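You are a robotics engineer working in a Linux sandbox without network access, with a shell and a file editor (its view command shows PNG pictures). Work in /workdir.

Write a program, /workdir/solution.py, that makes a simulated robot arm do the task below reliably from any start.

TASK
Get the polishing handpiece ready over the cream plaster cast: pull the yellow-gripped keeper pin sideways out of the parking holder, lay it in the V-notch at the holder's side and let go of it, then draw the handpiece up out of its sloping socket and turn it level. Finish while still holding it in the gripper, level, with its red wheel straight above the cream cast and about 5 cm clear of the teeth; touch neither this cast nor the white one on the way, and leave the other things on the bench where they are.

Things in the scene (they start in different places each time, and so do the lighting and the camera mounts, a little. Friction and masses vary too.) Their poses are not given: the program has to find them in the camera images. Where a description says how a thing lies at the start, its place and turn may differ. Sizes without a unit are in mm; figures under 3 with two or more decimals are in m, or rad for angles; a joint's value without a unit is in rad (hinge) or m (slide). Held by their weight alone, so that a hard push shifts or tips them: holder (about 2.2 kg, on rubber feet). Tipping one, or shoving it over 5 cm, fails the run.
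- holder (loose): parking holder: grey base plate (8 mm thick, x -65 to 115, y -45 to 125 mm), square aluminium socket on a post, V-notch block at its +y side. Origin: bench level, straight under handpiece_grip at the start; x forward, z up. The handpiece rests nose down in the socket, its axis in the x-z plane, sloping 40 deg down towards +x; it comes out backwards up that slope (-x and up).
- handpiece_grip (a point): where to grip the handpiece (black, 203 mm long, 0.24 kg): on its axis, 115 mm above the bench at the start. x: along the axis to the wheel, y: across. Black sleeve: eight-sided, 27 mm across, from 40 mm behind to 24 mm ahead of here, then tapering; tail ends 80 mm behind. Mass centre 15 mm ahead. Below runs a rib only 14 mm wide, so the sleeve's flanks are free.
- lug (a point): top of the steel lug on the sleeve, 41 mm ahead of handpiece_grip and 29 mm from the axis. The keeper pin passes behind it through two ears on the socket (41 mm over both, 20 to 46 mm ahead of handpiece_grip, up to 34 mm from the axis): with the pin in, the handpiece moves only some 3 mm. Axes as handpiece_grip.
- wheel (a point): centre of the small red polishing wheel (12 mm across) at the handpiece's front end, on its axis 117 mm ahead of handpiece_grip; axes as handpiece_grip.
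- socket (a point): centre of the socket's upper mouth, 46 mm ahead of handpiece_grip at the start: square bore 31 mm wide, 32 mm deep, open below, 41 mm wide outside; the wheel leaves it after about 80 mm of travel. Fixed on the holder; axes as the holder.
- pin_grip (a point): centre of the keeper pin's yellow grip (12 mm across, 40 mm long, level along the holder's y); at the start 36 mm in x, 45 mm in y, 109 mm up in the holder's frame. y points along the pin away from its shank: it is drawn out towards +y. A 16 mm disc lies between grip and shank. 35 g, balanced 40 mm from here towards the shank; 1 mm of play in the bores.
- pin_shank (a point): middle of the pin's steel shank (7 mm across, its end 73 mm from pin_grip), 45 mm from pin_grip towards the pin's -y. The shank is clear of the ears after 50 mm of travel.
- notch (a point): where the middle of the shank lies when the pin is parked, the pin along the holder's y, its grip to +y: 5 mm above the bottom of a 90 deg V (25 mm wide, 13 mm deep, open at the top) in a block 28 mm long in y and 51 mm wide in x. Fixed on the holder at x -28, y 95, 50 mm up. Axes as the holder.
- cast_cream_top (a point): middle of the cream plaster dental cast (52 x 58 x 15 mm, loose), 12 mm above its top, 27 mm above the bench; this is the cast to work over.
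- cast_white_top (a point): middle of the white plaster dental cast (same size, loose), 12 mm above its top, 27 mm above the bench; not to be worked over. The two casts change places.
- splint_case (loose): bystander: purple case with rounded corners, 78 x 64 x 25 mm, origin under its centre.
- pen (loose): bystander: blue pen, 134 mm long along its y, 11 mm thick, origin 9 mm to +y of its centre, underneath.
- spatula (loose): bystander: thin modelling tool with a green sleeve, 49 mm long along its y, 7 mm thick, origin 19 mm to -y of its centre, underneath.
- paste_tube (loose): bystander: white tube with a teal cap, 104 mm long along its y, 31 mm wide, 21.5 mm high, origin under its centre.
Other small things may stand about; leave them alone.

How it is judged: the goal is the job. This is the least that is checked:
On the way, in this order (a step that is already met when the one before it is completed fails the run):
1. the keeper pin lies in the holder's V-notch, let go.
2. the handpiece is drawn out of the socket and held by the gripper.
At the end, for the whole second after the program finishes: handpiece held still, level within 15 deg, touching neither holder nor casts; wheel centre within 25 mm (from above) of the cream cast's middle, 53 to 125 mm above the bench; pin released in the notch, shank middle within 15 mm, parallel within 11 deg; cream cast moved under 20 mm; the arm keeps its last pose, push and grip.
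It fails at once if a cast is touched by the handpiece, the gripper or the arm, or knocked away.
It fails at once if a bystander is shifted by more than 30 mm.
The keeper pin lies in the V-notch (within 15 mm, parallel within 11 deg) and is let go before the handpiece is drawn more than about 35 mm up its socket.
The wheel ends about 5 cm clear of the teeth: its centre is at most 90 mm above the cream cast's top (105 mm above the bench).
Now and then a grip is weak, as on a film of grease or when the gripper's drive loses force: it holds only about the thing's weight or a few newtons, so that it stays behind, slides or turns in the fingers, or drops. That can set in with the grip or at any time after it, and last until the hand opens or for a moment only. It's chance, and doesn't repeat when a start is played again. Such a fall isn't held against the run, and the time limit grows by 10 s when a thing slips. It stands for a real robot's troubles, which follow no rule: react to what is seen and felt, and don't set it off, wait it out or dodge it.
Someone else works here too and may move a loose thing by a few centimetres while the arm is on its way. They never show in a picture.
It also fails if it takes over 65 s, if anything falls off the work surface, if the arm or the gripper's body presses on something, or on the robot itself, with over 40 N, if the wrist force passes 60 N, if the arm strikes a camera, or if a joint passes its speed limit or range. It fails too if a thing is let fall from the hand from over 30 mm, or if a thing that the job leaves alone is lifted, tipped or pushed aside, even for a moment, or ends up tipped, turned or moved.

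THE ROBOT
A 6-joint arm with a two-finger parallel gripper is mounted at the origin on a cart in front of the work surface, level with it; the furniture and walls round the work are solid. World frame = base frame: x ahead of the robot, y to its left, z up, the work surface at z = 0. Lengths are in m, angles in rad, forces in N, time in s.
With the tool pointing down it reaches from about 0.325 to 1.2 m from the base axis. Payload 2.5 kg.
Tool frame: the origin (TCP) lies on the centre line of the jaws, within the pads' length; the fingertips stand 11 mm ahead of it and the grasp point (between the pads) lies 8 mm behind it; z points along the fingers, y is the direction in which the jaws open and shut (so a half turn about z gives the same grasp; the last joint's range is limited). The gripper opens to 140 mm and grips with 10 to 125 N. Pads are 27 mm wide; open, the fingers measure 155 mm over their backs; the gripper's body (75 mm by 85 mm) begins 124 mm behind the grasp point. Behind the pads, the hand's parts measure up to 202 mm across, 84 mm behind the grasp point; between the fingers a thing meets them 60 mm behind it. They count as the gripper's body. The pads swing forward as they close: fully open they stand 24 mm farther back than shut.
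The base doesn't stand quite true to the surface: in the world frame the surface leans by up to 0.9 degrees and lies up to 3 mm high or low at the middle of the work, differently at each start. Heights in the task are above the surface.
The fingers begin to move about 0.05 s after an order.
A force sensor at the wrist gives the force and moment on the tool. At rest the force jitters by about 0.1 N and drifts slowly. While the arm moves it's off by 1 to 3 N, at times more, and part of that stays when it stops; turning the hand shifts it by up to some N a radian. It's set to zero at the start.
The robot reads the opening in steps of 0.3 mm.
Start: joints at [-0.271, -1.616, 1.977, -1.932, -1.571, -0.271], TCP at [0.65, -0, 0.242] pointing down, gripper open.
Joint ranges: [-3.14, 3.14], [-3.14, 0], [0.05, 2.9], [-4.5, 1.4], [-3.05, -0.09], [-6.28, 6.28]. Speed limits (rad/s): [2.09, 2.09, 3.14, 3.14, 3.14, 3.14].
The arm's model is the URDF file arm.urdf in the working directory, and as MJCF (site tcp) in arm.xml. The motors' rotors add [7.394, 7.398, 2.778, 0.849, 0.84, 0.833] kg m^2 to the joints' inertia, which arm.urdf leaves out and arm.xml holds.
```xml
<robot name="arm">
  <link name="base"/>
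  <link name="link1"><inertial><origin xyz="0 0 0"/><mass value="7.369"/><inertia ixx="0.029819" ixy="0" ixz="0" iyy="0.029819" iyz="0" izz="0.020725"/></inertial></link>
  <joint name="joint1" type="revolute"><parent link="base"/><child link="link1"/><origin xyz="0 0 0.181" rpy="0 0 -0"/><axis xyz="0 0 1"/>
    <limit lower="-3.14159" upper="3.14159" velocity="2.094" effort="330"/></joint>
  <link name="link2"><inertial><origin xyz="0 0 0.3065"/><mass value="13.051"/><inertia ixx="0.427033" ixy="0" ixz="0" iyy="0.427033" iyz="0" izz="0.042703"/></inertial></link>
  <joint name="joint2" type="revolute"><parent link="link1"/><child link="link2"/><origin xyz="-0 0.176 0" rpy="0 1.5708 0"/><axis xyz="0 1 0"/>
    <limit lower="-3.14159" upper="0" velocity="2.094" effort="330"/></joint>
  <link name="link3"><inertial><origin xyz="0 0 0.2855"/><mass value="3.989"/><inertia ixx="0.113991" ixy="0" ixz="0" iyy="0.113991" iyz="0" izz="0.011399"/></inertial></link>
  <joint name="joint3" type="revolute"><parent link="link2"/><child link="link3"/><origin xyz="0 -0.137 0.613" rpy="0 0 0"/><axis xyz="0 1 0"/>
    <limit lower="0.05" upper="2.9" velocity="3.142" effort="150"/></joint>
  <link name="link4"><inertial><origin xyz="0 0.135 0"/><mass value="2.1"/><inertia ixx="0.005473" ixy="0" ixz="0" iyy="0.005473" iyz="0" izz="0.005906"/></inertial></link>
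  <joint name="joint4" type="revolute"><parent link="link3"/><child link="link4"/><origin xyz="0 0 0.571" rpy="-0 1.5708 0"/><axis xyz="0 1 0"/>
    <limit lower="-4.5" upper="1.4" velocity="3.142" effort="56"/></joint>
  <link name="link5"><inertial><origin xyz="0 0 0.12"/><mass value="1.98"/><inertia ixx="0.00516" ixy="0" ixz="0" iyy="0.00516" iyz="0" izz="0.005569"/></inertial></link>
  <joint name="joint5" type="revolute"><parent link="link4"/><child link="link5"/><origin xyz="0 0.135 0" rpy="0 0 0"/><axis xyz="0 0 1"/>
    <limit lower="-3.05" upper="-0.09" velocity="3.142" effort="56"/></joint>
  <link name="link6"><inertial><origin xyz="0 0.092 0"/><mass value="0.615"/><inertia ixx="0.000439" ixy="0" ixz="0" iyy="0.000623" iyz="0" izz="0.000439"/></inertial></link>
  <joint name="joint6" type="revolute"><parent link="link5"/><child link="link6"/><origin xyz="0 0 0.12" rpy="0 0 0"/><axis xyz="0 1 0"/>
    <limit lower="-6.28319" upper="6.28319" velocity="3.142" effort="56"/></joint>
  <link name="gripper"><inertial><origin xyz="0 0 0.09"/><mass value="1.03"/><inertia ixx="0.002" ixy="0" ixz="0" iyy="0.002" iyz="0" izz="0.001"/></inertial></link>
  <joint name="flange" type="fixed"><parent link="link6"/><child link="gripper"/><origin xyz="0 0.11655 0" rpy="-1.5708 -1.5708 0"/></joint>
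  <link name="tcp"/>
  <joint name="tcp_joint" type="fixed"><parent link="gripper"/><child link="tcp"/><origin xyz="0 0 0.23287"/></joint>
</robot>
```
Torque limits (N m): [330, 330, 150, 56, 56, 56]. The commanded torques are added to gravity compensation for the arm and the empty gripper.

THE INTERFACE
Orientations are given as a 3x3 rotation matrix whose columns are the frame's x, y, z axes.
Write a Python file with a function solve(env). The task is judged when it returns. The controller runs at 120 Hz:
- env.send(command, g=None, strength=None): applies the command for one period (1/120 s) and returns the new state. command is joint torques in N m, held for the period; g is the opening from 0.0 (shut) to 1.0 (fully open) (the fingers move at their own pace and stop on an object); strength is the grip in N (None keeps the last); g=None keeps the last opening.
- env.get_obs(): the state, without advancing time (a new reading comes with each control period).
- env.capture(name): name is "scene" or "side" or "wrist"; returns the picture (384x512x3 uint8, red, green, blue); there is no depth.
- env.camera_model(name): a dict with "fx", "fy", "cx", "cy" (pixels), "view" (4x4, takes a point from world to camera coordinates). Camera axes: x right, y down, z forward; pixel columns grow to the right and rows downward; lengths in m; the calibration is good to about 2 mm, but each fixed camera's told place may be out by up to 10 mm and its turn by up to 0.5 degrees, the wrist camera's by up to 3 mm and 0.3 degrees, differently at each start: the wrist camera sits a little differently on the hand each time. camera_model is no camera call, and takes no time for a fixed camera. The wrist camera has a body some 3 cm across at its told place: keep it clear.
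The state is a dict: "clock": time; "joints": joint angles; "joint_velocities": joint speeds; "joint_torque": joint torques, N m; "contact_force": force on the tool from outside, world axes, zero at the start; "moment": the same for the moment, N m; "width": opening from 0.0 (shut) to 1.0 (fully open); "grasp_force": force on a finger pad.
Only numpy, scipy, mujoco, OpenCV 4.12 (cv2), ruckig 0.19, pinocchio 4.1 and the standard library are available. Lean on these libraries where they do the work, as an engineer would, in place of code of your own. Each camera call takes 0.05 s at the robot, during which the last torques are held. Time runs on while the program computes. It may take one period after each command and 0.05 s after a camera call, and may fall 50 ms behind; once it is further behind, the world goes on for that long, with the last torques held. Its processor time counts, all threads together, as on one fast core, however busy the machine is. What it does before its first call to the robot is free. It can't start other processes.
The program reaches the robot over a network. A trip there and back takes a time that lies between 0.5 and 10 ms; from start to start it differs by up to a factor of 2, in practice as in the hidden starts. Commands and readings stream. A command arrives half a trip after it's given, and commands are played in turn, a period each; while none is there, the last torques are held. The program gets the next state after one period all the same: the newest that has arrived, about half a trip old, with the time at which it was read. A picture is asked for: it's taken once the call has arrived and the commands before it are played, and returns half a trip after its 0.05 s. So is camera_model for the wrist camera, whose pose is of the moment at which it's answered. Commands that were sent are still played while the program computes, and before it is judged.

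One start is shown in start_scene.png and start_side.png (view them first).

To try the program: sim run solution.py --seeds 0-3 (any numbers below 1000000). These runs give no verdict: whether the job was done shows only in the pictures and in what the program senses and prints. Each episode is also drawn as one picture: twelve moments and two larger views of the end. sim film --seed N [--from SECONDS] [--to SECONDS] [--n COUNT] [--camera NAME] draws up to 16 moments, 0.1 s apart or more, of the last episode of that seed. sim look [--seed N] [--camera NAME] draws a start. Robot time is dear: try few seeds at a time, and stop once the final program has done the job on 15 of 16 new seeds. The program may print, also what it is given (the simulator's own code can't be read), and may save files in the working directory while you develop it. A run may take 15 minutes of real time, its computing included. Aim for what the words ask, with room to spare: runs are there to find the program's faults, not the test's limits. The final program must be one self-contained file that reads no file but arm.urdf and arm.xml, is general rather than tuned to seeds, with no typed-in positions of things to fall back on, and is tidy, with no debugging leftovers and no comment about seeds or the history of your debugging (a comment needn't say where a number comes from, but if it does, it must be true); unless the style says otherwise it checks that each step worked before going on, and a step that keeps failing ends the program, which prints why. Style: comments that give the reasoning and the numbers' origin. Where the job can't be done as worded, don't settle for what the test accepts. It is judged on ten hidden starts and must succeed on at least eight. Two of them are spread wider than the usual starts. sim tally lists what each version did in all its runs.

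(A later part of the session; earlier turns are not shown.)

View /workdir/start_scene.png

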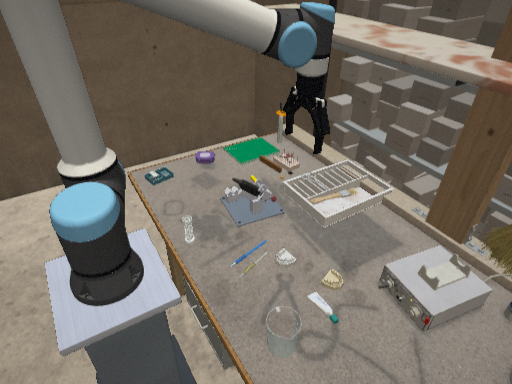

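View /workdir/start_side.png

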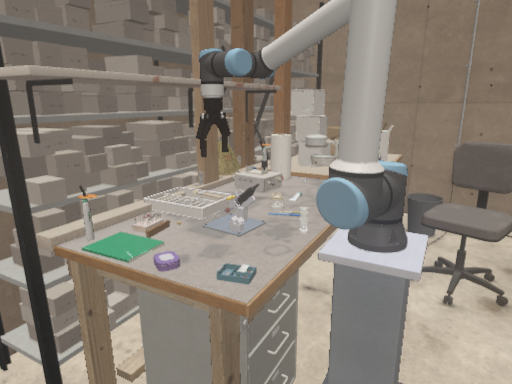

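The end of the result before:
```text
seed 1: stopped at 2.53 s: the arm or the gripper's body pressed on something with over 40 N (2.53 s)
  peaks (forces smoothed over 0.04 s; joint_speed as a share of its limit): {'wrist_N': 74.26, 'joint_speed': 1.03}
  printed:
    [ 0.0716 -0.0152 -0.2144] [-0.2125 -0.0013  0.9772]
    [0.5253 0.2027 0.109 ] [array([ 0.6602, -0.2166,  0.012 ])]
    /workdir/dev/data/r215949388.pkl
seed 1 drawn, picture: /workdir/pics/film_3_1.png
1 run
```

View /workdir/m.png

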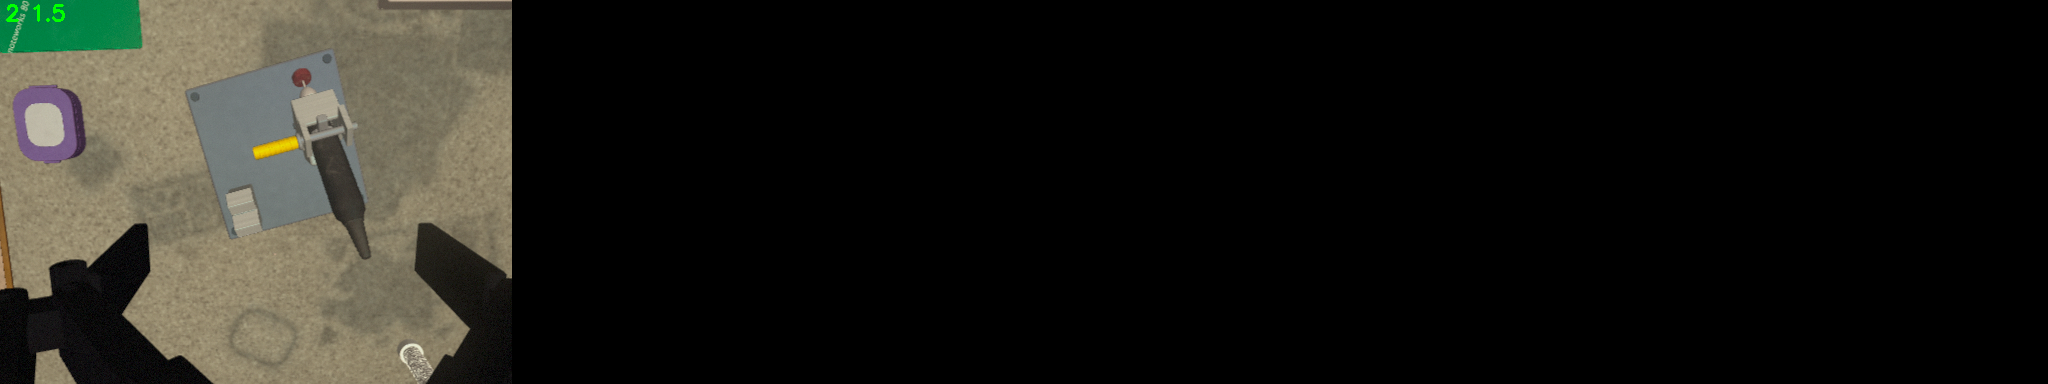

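```bash
cd /workdir; python - <<E
import pickle,cv2,numpy as np
pics,cams,log=pickle.load(open('dev/data/r215949388.pkl','rb'))
im=pics[2][2]; g=cv2.cvtColor(im,cv2.COLOR_RGB2GRAY)
np.set_printoptions(linewidth=200)
print(g[90:105,187:203]); print(im[97,195],im[110,205],im[59,327],im[65,315],im[77,301])
E
```

```text
[[114 113 115 117 116 120 120 121 119 118 119 120 121 119 123 120]
 [117 119 120 120 122 121 122 119 119 120 121 120 116 119 119 119]
 [119 121 121 121 120 115 102 101 102 106 114 120 121 121 120 118]
 [119 122 121 121 104  95  90  91  92  92 101 116 123 119 119 121]
 [117 121 120 108  94  91  90  92  90  88  94  97 109 120 119 123]
 [109 119 123 104  90  89  89  89  94  89  91  90 105 120 120 121]
 [111 116 122 103  87  93  90  90  92  88  91  85 105 123 119 120]
 [102 114 120 103  87  86  88  91  87  87  90  80 102 120 118 120]
 [106 113 120 107  95  92  92  90  91  91  88  82 102 120 119 120]
 [104 109 117 117  97  83  86  88  90  91  82  87 110 120 120 121]
 [113 104 119 121 117 104  89  87  90  94  97 108 118 121 125 117]
 [123 107 112 119 120 117 108  99  95 111 117 118 119 118 119 117]
 [118 100 108 120 124 121 119 116 119 120 120 118 119 119 123 119]
 [131 112 105 117 121 119 121 120 122 122 122 121 124 120 125 123]
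 [135 117 103 116 120 121 123 121 122 125 123 121 119 119 121 118]]
[84 89 87] [110 120 119] [82 89 89] [118 127 128] [107  57  54]
```

```bash
cd /workdir; python - <<'E'
s=open('solution.py').read()
a=s.index('def screw_pixels'); b=s.index('CELL = ')
s=s[:a]+'''def screw_pixels(view, height):
    size = 0.009 * view.lens[0] / (view.centre[2] - height)
    grey = np.log(cv2.cvtColor(view.image, cv2.COLOR_RGB2GRAY).astype(np.float32) + 10)
    half = int(0.9 * size) + 1
    offsets = np.stack(np.meshgrid(*[np.arange(-half, half + 1)] * 2), -1)
    radius = np.linalg.norm(offsets, axis=-1) / size

    def mean_and_variance(zone):
        kernel = (zone / zone.sum()).astype(np.float32)
        mean = cv2.filter2D(grey, -1, kernel)
        return mean, np.maximum(cv2.filter2D(grey * grey, -1, kernel) - mean * mean, 0)

    head, head_var = mean_and_variance(radius < 0.35)
    ring, ring_var = mean_and_variance((radius > 0.65) & (radius < 0.88))
    score = (ring - head) / np.sqrt(head_var + ring_var + 1e-4)
    peaks = (score > 2.5) & (score == cv2.dilate(score, np.ones((half, half))))
    found = []
    for row, column in np.argwhere(peaks[half:-half, half:-half]) + half:
        patch = grey[row - half:row + half + 1, column - half:column + half + 1]
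        dark = (ring[row, column] - patch) / (ring[row, column] - head[row, column])
        weight = np.clip(2 * dark - 0.5, 0, 1) * (radius < 0.75)
        found.append([column, row] + np.tensordot(weight, offsets, 2) / weight.sum())
        if DEBUG: print(found[-1], score[row, column], ring[row, column] - head[row, column])
    return found


DEBUG = 0
'''+s[b:]
s=s.replace("    sv.update()\n    for k in range(2):\n        R = frame(sv.direction(-Y))","    assert sv.update()\n    for k in range(2):\n        R = frame(sv.direction(-Y))")
open('solution.py','w').write(s)
E
cat > dev/off.py <<'E'
import sys; sys.path.insert(0,'/workdir')
import pickle,glob,time,os,numpy as np, cv2, solution as S
np.set_printoptions(precision=3,suppress=True,linewidth=200)
class Env:
    def __init__(s,f):
        s.pics,s.cams,s.log=pickle.load(open(f,'rb'))
    def get_obs(s): return dict(joints=s.cams['wrist'][1],clock=0,width=1)
    def camera_model(s,n): return s.cams[n][0]
def load(f):
    e=Env(f); arm=S.Arm(e); sv=S.Survey(arm); return e,arm,sv
def view(e,arm,sv,i):
    n,t,im,q=e.pics[i]
    return sv.view(im,arm.forward(q)) if n=='wrist' else S.View(im,*S.told_camera(e,n))
def last(): return max(glob.glob('dev/data/r*'),key=os.path.getmtime)
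E
python - <<'E'
from dev.off import *
S.DEBUG=1
e,arm,sv=load(last()); v=view(e,arm,sv,2); t=time.time(); print(sv.match(v),time.time()-t)
out,log=pickle.load(open('dev/data/e155983.pkl','rb'))
for i in (4,5,6,7):
    c=out[i][2];T=np.linalg.inv(c['view']); print(i,sv.match(S.View(out[i][1],v.lens,T[:3,3],T[:3,:3])))
E
```

```text
[234.471  15.25 ] 2.592811 0.102629185
[222.466  36.664] 2.649564 0.09474707
[326.522  58.247] 8.115751 0.2928009
[146.407  89.858] 2.7221396 0.12600803
[194.496  96.452] 8.051604 0.25489092
[311.629 128.18 ] 2.7821102 0.77942896
[175.751 194.611] 2.5606775 0.12928343
[325.783 274.914] 2.815082 0.09861803
(np.complex128(0.4977153188044211+0.15067306892486618j), np.float64(0.2708207976668621), [(2, array([326.522,  58.247])), (3, array([194.496,  96.452]))]) 0.07207179069519043
[49.706 55.611] 2.7169404 0.14071941
[159.034  91.617] 11.301345 0.5245352
[290.995 131.19 ] 14.130506 0.48726606
[ 85.668 165.635] 2.5664492 0.1372037
[234.535 188.734] 3.1006305 1.1434662
[251.42  193.685] 2.8779433 1.1224487
[393.89  243.554] 2.7699282 0.13784552
[250.64 261.44] 12.793119 0.51645136
[347.407 370.593] 3.4670086 0.5143986
4 (np.complex128(0.40182590163248416+0.1442241486673578j), np.float64(-0.28792428372015233), [(0, array([250.64, 261.44])), (2, array([290.995, 131.19 ])), (3, array([159.034,  91.617]))])
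[140.544  88.938] 9.192295 0.5174637
[297.054 135.941] 12.403146 0.48764563
[229.123 207.573] 2.5747857 1.0767052
[249.467 287.459] 12.015462 0.5329361
5 (np.complex128(0.40150822223910765+0.14406862905409615j), np.float64(-0.2885849872281343), [(0, array([249.467, 287.459])), (2, array([297.054, 135.941])), (3, array([140.544,  88.938]))])
[250.595 143.749] 11.789918 0.53372145
[399.448 187.749] 10.616002 0.5018039
[206.659 294.51 ] 8.748363 0.47788095
6 (np.complex128(0.4015045262883147+0.14220539262599366j), np.float64(-0.28728002491216514), [(1, array([206.659, 294.51 ])), (2, array([399.448, 187.749])), (3, array([250.595, 143.749]))])
[143.062  86.434] 2.8409476 1.1491821
[ 59.093 104.728] 8.713914 0.51908064
[138.034 108.352] 2.6544523 1.1280673
[218.327 151.552] 10.597649 0.47458553
7 (np.complex128(0.40053092289405046+0.1415864969210493j), np.float64(-0.28838271643967445), [(0, array([ 59.093, 104.728])), (2, array([218.327, 151.552]))])
```

```bash
cd /workdir; sed -i 's/(score > 2.5)/(score > 3.0)/' solution.py; sim run dev/rec.py --seeds 1; python dev/sheet.py - 'range(2,30)'
```

View /workdir/m.png

```text
seed 1: ran (21.8 s)
  peaks (forces smoothed over 0.04 s; joint_speed as a share of its limit): {'wrist_N': 26.65, 'joint_speed': 0.58}
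  printed:
    [ 0.0716 -0.0152 -0.2144] [-0.2125 -0.0013  0.9772]
    [0.5253 0.2027 0.109 ] [array([ 0.6602, -0.2166,  0.012 ])]
    upd 1.54 2 0.003 0.0 [497.7 150.7   0.    0.   -0.  270.8  -0.    0.    0.    0.   -0.   -0.    0. ]
    upd 3.0 2 0.003 1.3 [498.1 146.8   0.7  -2.    1.5 271.2   0.1   2.2   0.3  -3.5   0.7  -0.5  -0.1]
    upd 3.41 2 0.003 0.1 [498.2 146.8   0.9  -2.4   1.9 271.2   0.1   2.2   0.4  -3.5   0.7  -0.5  -0.1]
    True
    upd 4.37 2 0.003 0.1 [498.1 146.8   1.   -2.7   2.  271.    0.2   2.2   0.5  -3.5   0.4  -0.5  -0.5]
    gap 0.009072 40.959446746855974
    True
    False [0.     0.     0.0057]
    upd 11.31 2 0.003 0.4 [498.2 147.   -0.1  -2.9   4.  271.8  -0.1   2.3   1.2  -3.1   1.2  -0.9   0.7]
    upd 11.65 2 0.003 0.1 [498.3 146.9  -0.1  -2.7   4.6 272.3  -0.1   2.3   1.2  -3.    1.2  -1.    0.8]
    True
    gap 0.024623999999999997 59.53773289831588
    True
    True
    [array([ 0.654 , -0.2144,  0.012 ])]
    /workdir/dev/data/r216223887.pkl
seed 1 drawn, picture: /workdir/pics/film_4_1.png
1 run
```

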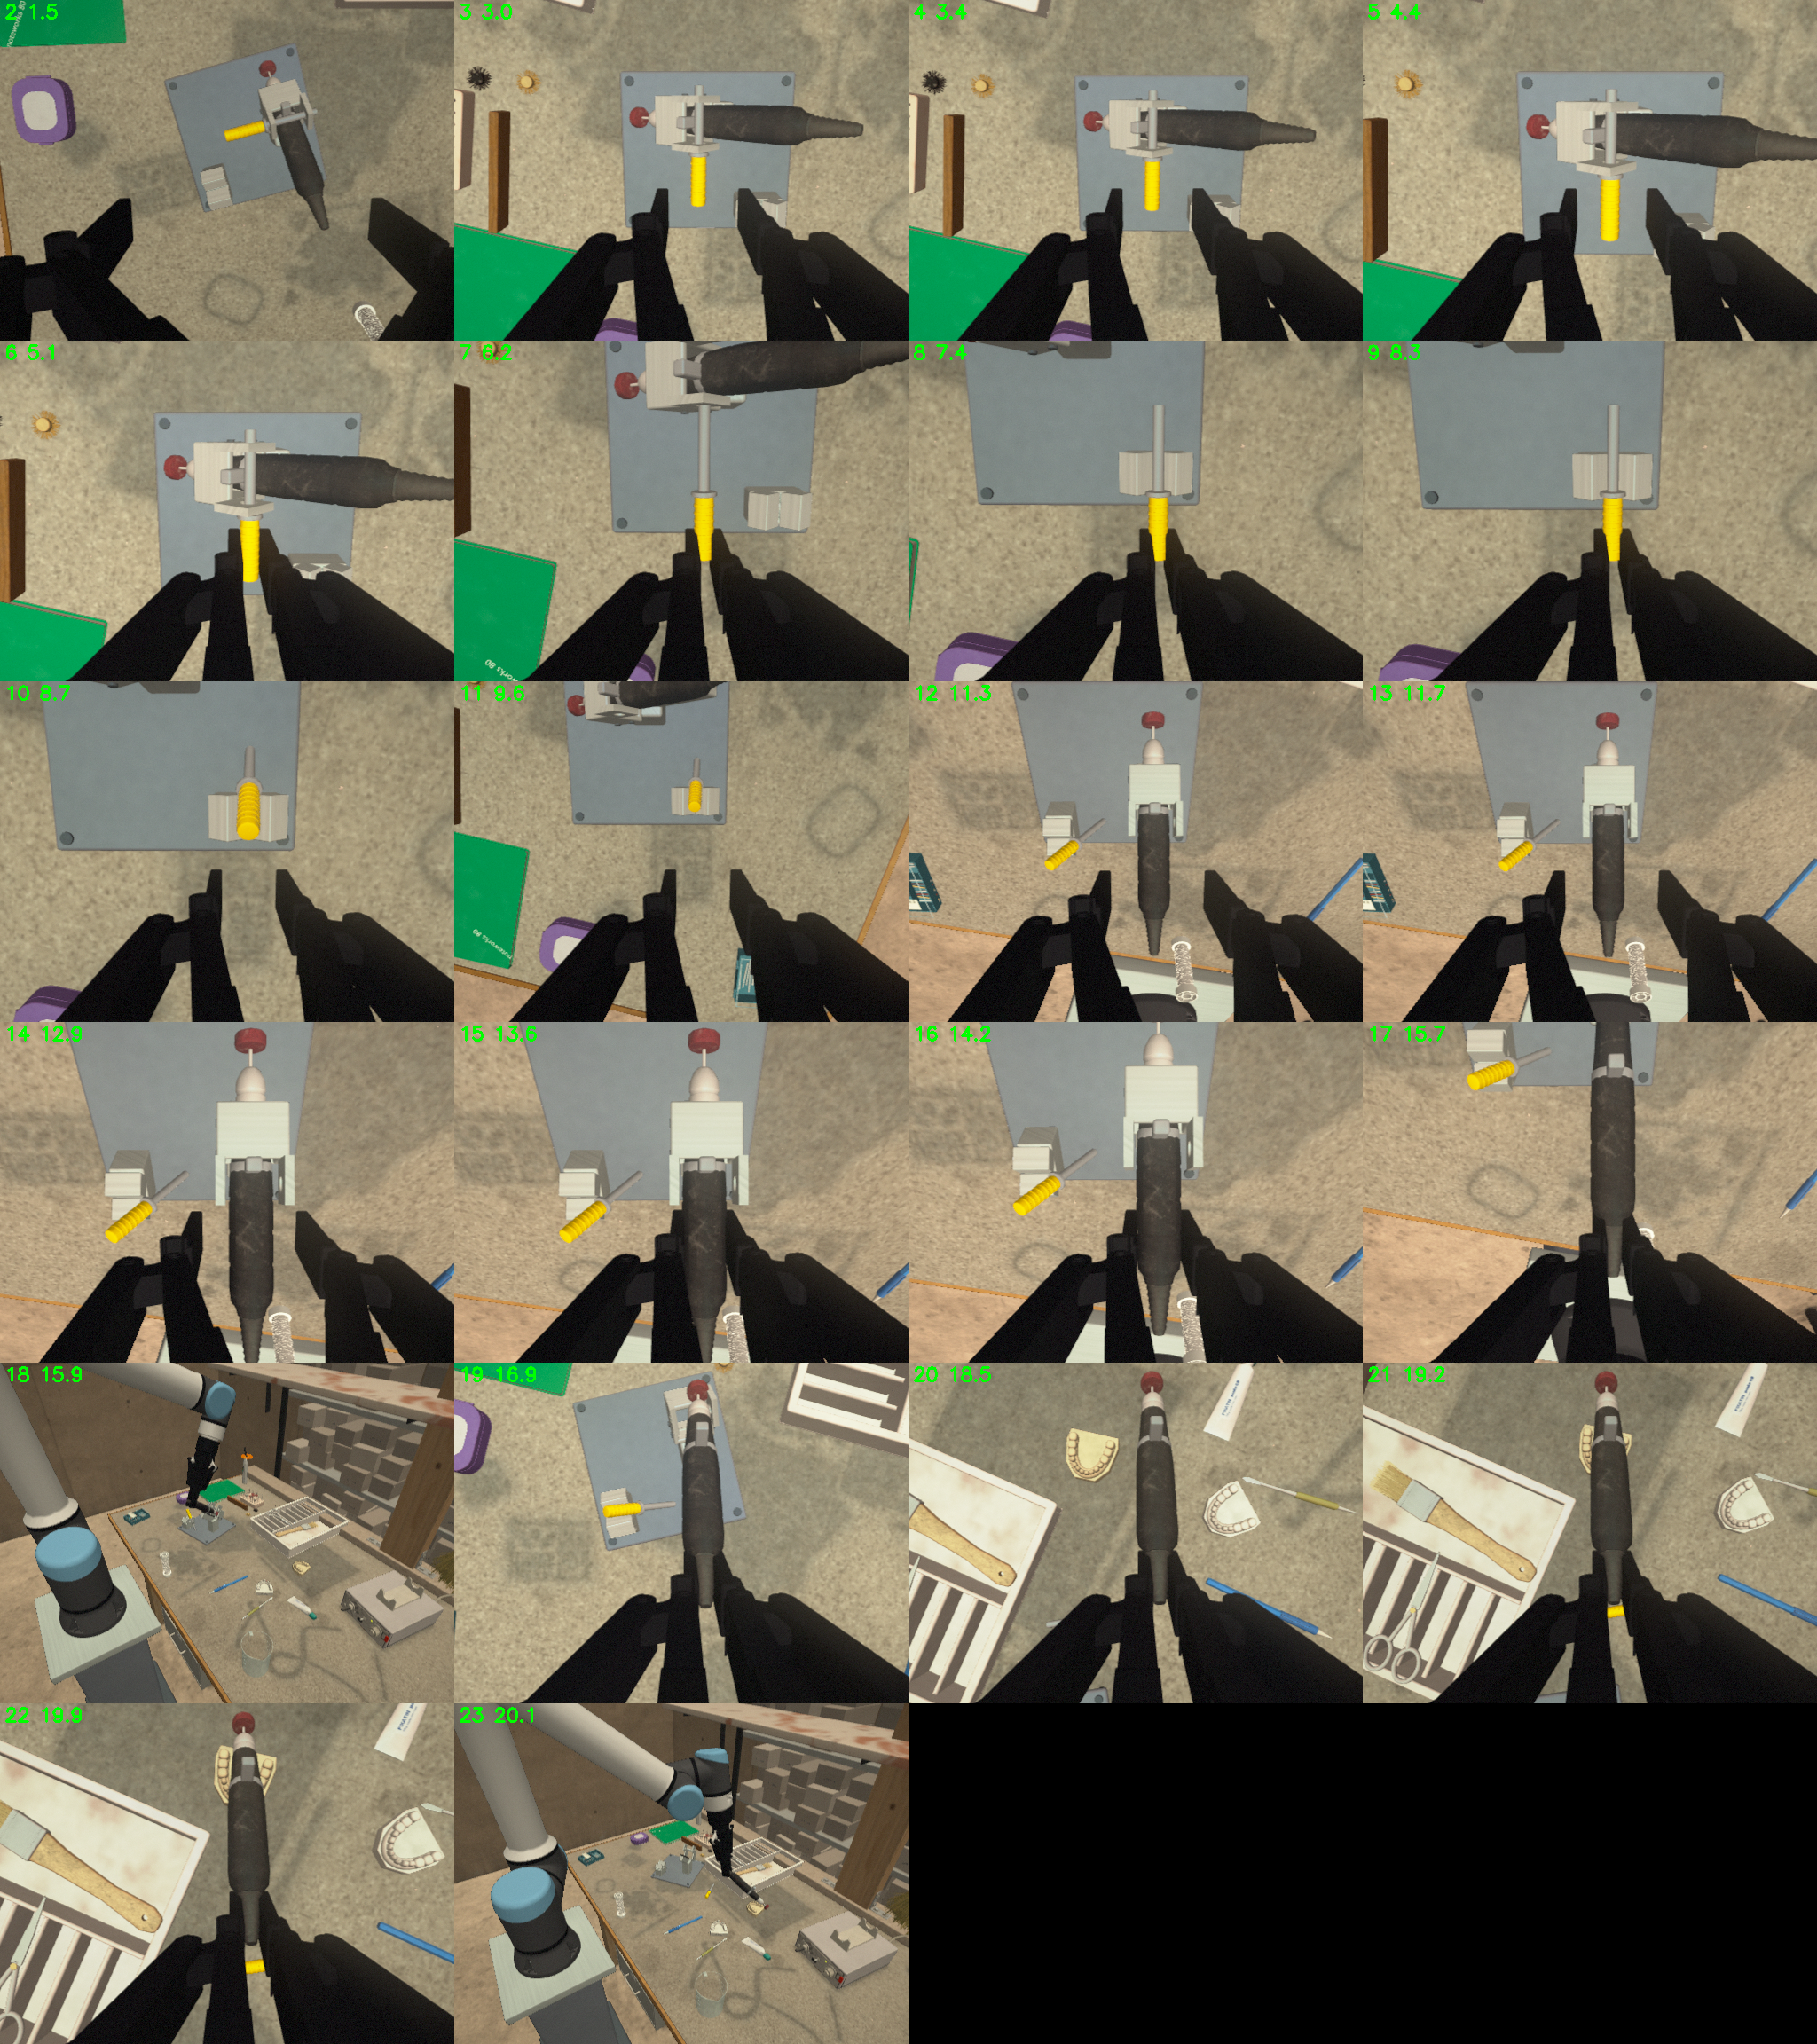

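```bash
cd /workdir; cat > dev/lg.py <<'E'
from off import *
e,arm,sv=load(last() if sys.argv[1]=='-' else sys.argv[1]); 
for a,b in eval(sys.argv[2]):
    L=e.log[(e.log[:,0]>a)&(e.log[:,0]<b)]; p0,R=arm.forward(L[0,1:7])
    for r in L[::int(sys.argv[3])]:
        p,_=arm.forward(r[1:7]); print('%.2f'%r[0],((p-p0)@R*1e3).round(1),((r[7:10]-L[0,7:10])@R).round(1),((r[10:13]-L[0,10:13])@R).round(2),round(r[13]*140,1),round(r[14],1))
    print()
E
python dev/lg.py - '[(4.4,6.3),(7.4,8.7),(12.9,16)]' 5
```

```text
4.42 [0. 0. 0.] [0. 0. 0.] [0. 0. 0.] 45.0 0.0
4.47 [-0.  0.  0.] [-0.2 -0.1  0.1] [0.01 0.   0.  ] 45.0 0.0
4.51 [0. 0. 0.] [-0.1  0.   0. ] [ 0.01 -0.    0.02] 45.0 0.0
4.55 [-0.   0.   0.1] [-0.1 -0.1  0.2] [0.01 0.01 0.  ] 45.0 0.0
4.59 [0.  0.  0.1] [-0.3  0.1  0.4] [ 0.01 -0.02  0.01] 40.8 0.0
4.63 [-0.   0.   0.1] [-0.2 -0.3  0.5] [ 0.01  0.   -0.  ] 31.1 0.0
4.67 [0.  0.  0.1] [-0.   0.2  0.2] [-0.01 -0.01  0.02] 20.4 0.0
4.72 [ 0.  -0.   0.1] [-0.8 -3.7 -2.2] [ 1.07 -0.1  -0.03] 10.4 17.5
4.76 [ 0.1 -0.3 -0.1] [-0.  -0.8 -0.4] [ 0.21 -0.02 -0.01] 9.1 41.0
4.80 [ 0.1 -0.4 -0.1] [-0.3 -0.8 -0.6] [ 0.2   0.02 -0.01] 9.1 41.0
4.84 [ 0.  -0.3 -0.1] [-0.1 -0.8 -0.6] [ 0.24  0.03 -0.02] 9.1 41.1
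4.88 [ 0.1 -0.4 -0.1] [-0.2 -0.5 -0.4] [ 0.16 -0.02 -0.  ] 9.1 41.0
4.92 [ 0.1 -0.4 -0.1] [-0.2 -0.6 -1. ] [ 0.23  0.01 -0.  ] 9.1 41.0
4.97 [ 0.1 -0.4 -0.1] [-0.2 -0.6 -0.7] [ 0.22 -0.01 -0.01] 9.1 41.0
5.01 [ 0.1 -0.4 -0.1] [-0.4 -0.6 -0.2] [ 0.23 -0.02 -0.01] 11.3 8.0
5.05 [ 0.  -0.3 -0.1] [-0.1 -0.6 -0.3] [ 0.24  0.02 -0.02] 11.7 2.3
5.09 [ 0.  -0.3 -0. ] [-0.1 -0.4 -0.3] [ 0.18  0.01 -0.01] 12.0 1.1
5.18 [-0.1 -0.1  0.1] [-0.3 -0.6 -0.4] [ 0.2   0.02 -0.02] 12.0 0.9
5.22 [-0.3 -0.1  0.1] [ 1.  -0.6 -0.2] [ 0.15  0.23 -0.  ] 12.0 0.9
5.27 [-2.  -0.1  0.1] [ 1.1 -0.7  0.5] [ 0.14  0.23 -0.  ] 12.0 0.9
5.31 [-5.2 -0.1  0.1] [-0.  -0.3 -0.1] [ 0.15  0.05 -0.01] 12.0 0.9
5.35 [-8.6 -0.   0.1] [ 0.7 -0.1  0. ] [ 0.09  0.03 -0.01] 12.0 0.8
5.39 [-11.9  -0.    0.1] [0.  0.3 0.7] [ 0.05  0.02 -0.01] 12.0 0.8
5.43 [-15.2  -0.    0.1] [ 0.5 -0.8  0.3] [ 0.25  0.14 -0.03] 8.7 45.0
5.47 [-18.6  -0.1   0.1] [ 0.  -0.6 -0.3] [ 0.21  0.06 -0.02] 8.7 44.7
5.52 [-21.9  -0.2  -0. ] [ 0.1 -0.7 -0.9] [ 0.16  0.07 -0.02] 8.7 44.7
5.56 [-25.2  -0.1   0. ] [ 0.4 -1.6 -0.7] [ 0.21  0.08 -0.02] 8.7 44.7
5.60 [-28.5  -0.1   0.1] [-0.4 -0.6  0.1] [ 0.22  0.1  -0.03] 8.7 44.7
5.64 [-31.9  -0.1   0. ] [ 0.1 -1.2  0.2] [ 0.2   0.08 -0.03] 8.7 44.7
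5.68 [-35.2  -0.1   0.1] [-0.  -0.9  0.2] [ 0.2   0.08 -0.03] 8.7 44.7
5.72 [-38.5  -0.1   0.1] [-0.1 -0.5  0.2] [ 0.19  0.1  -0.04] 8.7 44.7
5.77 [-41.8  -0.1   0. ] [-0.  -0.6 -0. ] [ 0.19  0.11 -0.03] 8.7 44.7
5.81 [-45.2  -0.1   0. ] [ 0.1 -0.3  0.1] [ 0.19  0.08 -0.03] 8.7 44.7
5.85 [-48.5  -0.1   0.1] [ 0.1 -0.5 -0.1] [ 0.17  0.09 -0.03] 8.7 44.7
5.89 [-51.9  -0.1   0. ] [-0.3 -0.3  0.3] [ 0.16  0.05 -0.04] 8.7 44.7
5.93 [-55.2  -0.1   0.1] [ 0.1 -0.5  0. ] [ 0.13  0.07 -0.03] 8.7 44.7
5.97 [-58.5  -0.1   0. ] [-0.5  0.3  0.1] [ 0.16  0.   -0.02] 8.7 44.7
6.02 [-61.1  -0.1   0.1] [-2.1 -0.6  0.1] [ 0.11 -0.2  -0.01] 8.7 44.7
6.06 [-62.   -0.1   0.1] [-0.5 -0.4 -0. ] [ 0.07 -0.06 -0.01] 8.7 44.7
6.10 [-62.   -0.    0.1] [-0.  -0.5 -0.3] [ 0.11  0.02 -0.02] 8.7 44.7
6.14 [-62.   -0.    0.1] [-0.2 -0.4 -0.1] [ 0.1  -0.04 -0.04] 8.7 44.7
6.18 [-62.   -0.    0.1] [-0.1 -0.5 -0.2] [ 0.1  -0.01 -0.01] 8.7 44.7
6.22 [-62.   -0.    0.1] [-0.3 -0.7 -0.1] [ 0.09 -0.01 -0.01] 8.7 44.7

7.45 [0. 0. 0.] [0. 0. 0.] [0. 0. 0.] 8.7 44.6
7.49 [ 0.  -0.   0.3] [ 0.1  0.1 -1.6] [0.   0.03 0.  ] 8.7 44.6
7.53 [ 0.  -0.   1.5] [0.  0.1 0.2] [0.01 0.02 0.01] 8.7 44.6
7.58 [ 0.1 -0.   2.8] [ 0.1  0.  -0.1] [ 0.01  0.03 -0.01] 8.7 44.6
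7.62 [ 0.1 -0.   4.1] [-0.2  0.1  0.4] [ 0.02  0.01 -0.01] 8.7 44.6
7.66 [ 0.1 -0.1  5.4] [ 0.3  0.4 -0.2] [ 0.01  0.02 -0.  ] 8.7 44.6
7.70 [ 0.  -0.1  6.6] [ 0.3 -0.  -0.3] [-0.    0.03 -0.01] 8.7 44.6
7.74 [ 0.  -0.   7.9] [ 0.3 -0.  -1. ] [0.02 0.03 0.01] 8.7 44.6
7.78 [-0.  -0.   9.2] [ 0.6  0.2 -0.3] [0.02 0.04 0.01] 8.7 44.6
7.83 [ 0.  -0.  10.4] [-0.6  0.1 -0.5] [-0.    0.01 -0.  ] 8.7 44.6
7.87 [-0.  -0.  11.6] [-0.1  0.2  0. ] [-0.01  0.01 -0.  ] 8.7 44.6
7.91 [ 0.  -0.  12.9] [ 0.3 -0.  -0.2] [0.01 0.04 0.  ] 8.7 44.6
7.95 [ 0.   0.  14.1] [ 0.  -0.5 -0.4] [0.   0.   0.01] 8.7 44.6
7.99 [-0.   0.  15.4] [-0.1 -0.  -0.7] [-0.02  0.03 -0.01] 8.7 44.6
8.03 [-0.  -0.  16.6] [-0.2  0.  -0.3] [0.02 0.02 0.01] 8.7 44.6
8.07 [-0.  -0.1 17.8] [-0.7 -0.8 -2. ] [ 0.41  0.02 -0.06] 8.7 44.8
8.12 [-0.  -0.4 18.8] [-1.3  0.1 -5.2] [-0.03 -0.18  0.01] 8.7 45.1
8.16 [-0.  -0.7 19. ] [-0.3  0.6 -6.2] [-0.49  0.18  0.05] 8.7 45.1
8.20 [-0.  -0.6 18.9] [-0.8 -0.2 -4.7] [-0.06 -0.    0.01] 8.7 45.0
8.24 [-0.  -0.6 18.9] [-0.6 -0.  -4.7] [ 0.   -0.   -0.01] 8.7 45.0
8.28 [-0.  -0.6 18.9] [-0.9 -0.2 -4.9] [ 0.03 -0.03 -0.01] 8.7 45.0
8.38 [-0.  -0.7 18.7] [-0.5  0.5 -5.2] [-0.21  0.04  0.02] 8.7 45.0
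8.42 [ 0.  -0.5 18.9] [-0.6 -0.5 -4.4] [ 0.13 -0.02 -0.01] 9.7 31.6
8.46 [ 0.  -0.2 19.2] [-0.2 -0.1 -0.5] [ 0.01  0.04 -0.01] 18.5 0.0
8.50 [ 0.   0.2 19.6] [ 0.1 -0.2 -0.3] [-0.02  0.05  0.  ] 28.8 0.0
8.54 [-0.   0.5 19.8] [-0.3  0.1 -0.2] [-0.01  0.02  0.01] 34.7 0.0
8.58 [ 0.   0.5 19.8] [-0.1 -0.  -0.4] [ 0.03  0.05 -0.  ] 35.0 0.0
8.62 [ 0.   0.4 19.7] [ 0.1 -0.4 -0.7] [0.04 0.04 0.01] 35.0 0.0
8.67 [-0.   0.4 19.7] [-0.3  0.2 -0.4] [ 0.01  0.04 -0.  ] 35.0 0.0

12.92 [0. 0. 0.] [0. 0. 0.] [0. 0. 0.] 59.9 0.0
12.96 [0. 0. 0.] [0.3 0.1 0. ] [-0.    0.01 -0.01] 59.9 0.0
13.00 [-0.  0. -0.] [ 0.1  0.3 -0.1] [-0.01  0.01  0.  ] 59.9 0.0
13.04 [-0. -0.  0.] [ 0.1 -0.1  0. ] [0.02 0.01 0.  ] 59.9 0.0
13.08 [ 0.   0.1 -0. ] [0.1 0.1 0. ] [-0.01  0.01 -0.01] 56.1 0.0
13.12 [ 0.   0.1 -0. ] [ 0.3  0.  -0.1] [-0.01  0.01  0.  ] 46.0 0.0
13.17 [0. 0. 0.] [ 0.3 -0.1 -0.1] [-0.01  0.03 -0.01] 35.6 0.0
13.21 [ 0.   0.1 -0.1] [ -5.4  -2.3 -15.2] [ 0.49 -1.8   0.01] 25.9 34.4
13.25 [-0.   0.2 -0.4] [ 0.7  0.2 -1.4] [-0.1   0.19 -0.  ] 24.6 59.4
13.29 [ 0.   0.2 -0.4] [-0.9 -0.1 -3.2] [ 0.01 -0.41 -0.03] 24.6 59.5
13.33 [-0.   0.2 -0.4] [-1.   0.  -2.9] [-0.05 -0.44 -0.02] 24.6 59.5
13.38 [-0.   0.2 -0.4] [-0.7 -0.  -2.4] [-0.03 -0.32 -0.02] 24.6 59.5
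13.42 [-0.   0.2 -0.4] [-0.9  0.1 -2.8] [-0.03 -0.41 -0.01] 24.6 59.5
13.46 [-0.   0.2 -0.4] [-0.7  0.1 -2.9] [-0.05 -0.38 -0.01] 24.6 59.5
13.50 [-0.   0.2 -0.4] [-0.9  0.2 -3. ] [-0.03 -0.36 -0.02] 24.6 59.5
13.54 [ 0.   0.2 -0.4] [-1.4  0.  -4.2] [-0.02 -0.59 -0.01] 24.6 59.6
13.58 [-0.   0.2 -0.4] [-1.4  0.2 -3.3] [-0.06 -0.52  0.  ] 24.6 59.6
13.68 [-0.   0.2 -0.4] [0.1 0.5 0.8] [-0.12 -0.04  0.  ] 25.6 44.5
13.72 [-0.2  0.1 -0.2] [3.3 0.5 0.4] [-0.15  0.85  0.01] 26.6 20.3
13.76 [-1.8  0.1 -0.4] [3.5 0.7 0.5] [-0.12  0.74  0.  ] 26.6 16.7
13.80 [-4.8  0.1 -0.9] [2.1 1.4 0.6] [-0.16  0.52 -0.  ] 26.6 16.2
13.84 [-8.1  0.1 -1.5] [2.2 0.8 0.9] [-0.17  0.49  0.01] 26.6 16.1
13.88 [-11.4   0.1  -2.1] [1.8 1.3 0.2] [-0.15  0.48  0.01] 26.6 16.1
13.93 [-14.7   0.1  -2.7] [1.8 0.4 0.6] [-0.11  0.49  0.01] 26.6 16.1
13.97 [-17.7   0.1  -3.3] [0.5 0.2 0.2] [-0.12  0.33 -0.  ] 26.6 16.1
14.01 [-19.2   0.1  -3.6] [ 0.6  0.8 -0.2] [-0.13  0.31 -0.  ] 26.6 16.1
14.05 [-19.4   0.2  -3.6] [ 0.6  0.5 -1.6] [-0.13  0.06 -0.  ] 26.6 16.0
14.09 [-19.4   0.1  -3.6] [ 1.2  0.4 -0.3] [-0.07  0.36  0.  ] 26.6 15.9
14.13 [-19.4   0.1  -3.6] [1.7 0.4 0.1] [-0.13  0.51  0.01] 26.6 15.9
14.18 [-19.4   0.1  -3.6] [ 1.6  0.7 -0.5] [-0.21  0.41  0.02] 26.6 15.9
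14.27 [-19.4   0.1  -3.5] [ 0.7  0.5 -1.4] [-0.08  0.07  0.  ] 26.6 16.0
14.31 [-19.7   0.1  -3.6] [3.2 0.6 0.5] [-0.16  0.7   0.01] 26.6 15.9
14.35 [-21.5   0.1  -3.9] [3.  0.7 0.7] [-0.16  0.71  0.01] 26.6 15.9
14.39 [-24.6   0.1  -4.6] [1.5 0.7 0.1] [-0.13  0.49  0.01] 26.6 15.8
14.43 [-27.9   0.1  -5.3] [1.7 0.3 0.7] [-0.19  0.44  0.03] 26.6 15.4
14.47 [-31.2   0.1  -6. ] [ 1.5 -0.3  0.9] [-0.11  0.44  0.01] 26.6 14.8
14.52 [-34.5   0.1  -6.7] [1.4 0.2 0.7] [-0.18  0.43  0.01] 26.6 14.3
14.56 [-37.8   0.1  -7.4] [ 1.7 -0.1  0.7] [-0.12  0.41  0.  ] 26.6 13.6
14.60 [-41.    0.1  -8. ] [2.  0.3 0.6] [-0.1   0.39 -0.  ] 26.6 12.7
14.64 [-44.3   0.1  -8.7] [ 1.2  0.2 -0. ] [-0.09  0.37 -0.01] 26.6 11.4
14.68 [-47.6   0.   -9.4] [1.5 0.7 0.5] [-0.12  0.38  0.  ] 26.6 12.3
14.72 [-50.9   0.  -10.1] [0.7 0.5 0.5] [-0.08  0.21  0.  ] 25.3 15.1
14.77 [-54.2  -0.  -10.7] [ 6.7  6.2 -0.7] [-0.26  1.68 -0.  ] 12.3 17.4
14.81 [-57.2   0.  -11.6] [3.4 0.5 0.8] [-0.04  0.9  -0.01] 10.4 64.2
14.85 [-60.3  -0.  -12.3] [ 2.5 -0.2  0.4] [ 0.02  0.83 -0.01] 10.4 64.2
14.89 [-63.6   0.  -13. ] [2.9 0.5 0.5] [ 0.    0.87 -0.02] 10.4 64.2
14.93 [-66.8   0.  -13.7] [2.8 0.3 0.7] [-0.03  0.93 -0.01] 10.4 64.2
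14.97 [-70.    0.  -14.4] [2.9 0.6 0.5] [-0.04  0.87 -0.01] 10.4 64.2
15.02 [-73.3   0.  -15.1] [2.5 1.  0.7] [-0.04  0.86 -0.  ] 10.4 64.2
15.06 [-76.6   0.  -15.8] [ 3.4 -0.   0.3] [-0.02  0.96 -0.  ] 10.4 64.1
15.10 [-79.8  -0.  -16.5] [2.3 0.8 0.5] [-0.02  0.91 -0.01] 10.4 64.1
15.14 [-83.1   0.  -17.2] [2.8 0.5 0.4] [-0.01  0.89  0.  ] 10.4 64.1
15.18 [-86.3   0.1 -17.9] [3.1 0.5 1. ] [-0.05  0.91  0.  ] 10.4 64.1
15.22 [-89.6   0.  -18.6] [3.1 0.2 1.1] [-0.01  0.93 -0.01] 10.4 64.1
15.27 [-92.8   0.  -19.2] [ 2.7 -0.6  0.5] [-0.01  0.94 -0.01] 10.4 64.1
15.31 [-96.1  -0.  -19.9] [ 3.3 -0.1  1.3] [-0.02  0.98 -0.01] 10.4 64.1
15.35 [-99.3   0.  -20.6] [3.1 0.8 0.2] [-0.04  0.92  0.01] 10.4 64.1
15.39 [-102.6    0.   -21.3] [2.8 0.5 0.2] [-0.02  0.85  0.01] 10.4 64.1
15.43 [-105.6    0.   -22. ] [0.7 0.5 0.1] [-0.01  0.57  0.01] 10.4 64.1
15.47 [-107.3    0.   -22.3] [0.8 0.5 0.7] [ 0.02  0.45 -0.  ] 10.4 64.2
15.52 [-107.5    0.   -22.3] [2.2 0.3 0.9] [-0.01  0.67  0.  ] 10.4 64.1
15.56 [-107.5    0.   -22.2] [1.8 0.3 0.6] [ 0.01  0.54 -0.01] 10.4 64.1
15.60 [-107.5    0.   -22.3] [2.  0.2 0.7] [ 0.06  0.6  -0.01] 10.4 64.1
15.64 [-107.5    0.   -22.2] [2.3 0.3 0.8] [ 0.01  0.71 -0.  ] 10.4 64.1
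15.68 [-107.5    0.   -22.3] [2.3 0.1 0.9] [ 0.02  0.72 -0.01] 10.4 64.1
15.78 [-107.5    0.   -22.2] [2.2 0.1 0.8] [ 0.03  0.57 -0.  ] 10.4 64.1
15.82 [-107.6    0.   -22.2] [2.7 0.1 1.2] [ 0.08  0.77 -0.03] 10.4 64.1
15.86 [-107.6    0.1  -22.3] [ 2.6 -0.2  1.1] [ 0.07  0.82 -0.  ] 10.4 64.2
15.95 [-107.6    0.   -22.3] [2.2 0.3 1.1] [-0.03  0.68 -0.01] 10.4 64.2
15.99 [-107.6    0.1  -22.4] [2.5 0.1 1.7] [ 0.07  0.63 -0.02] 10.4 64.1
```

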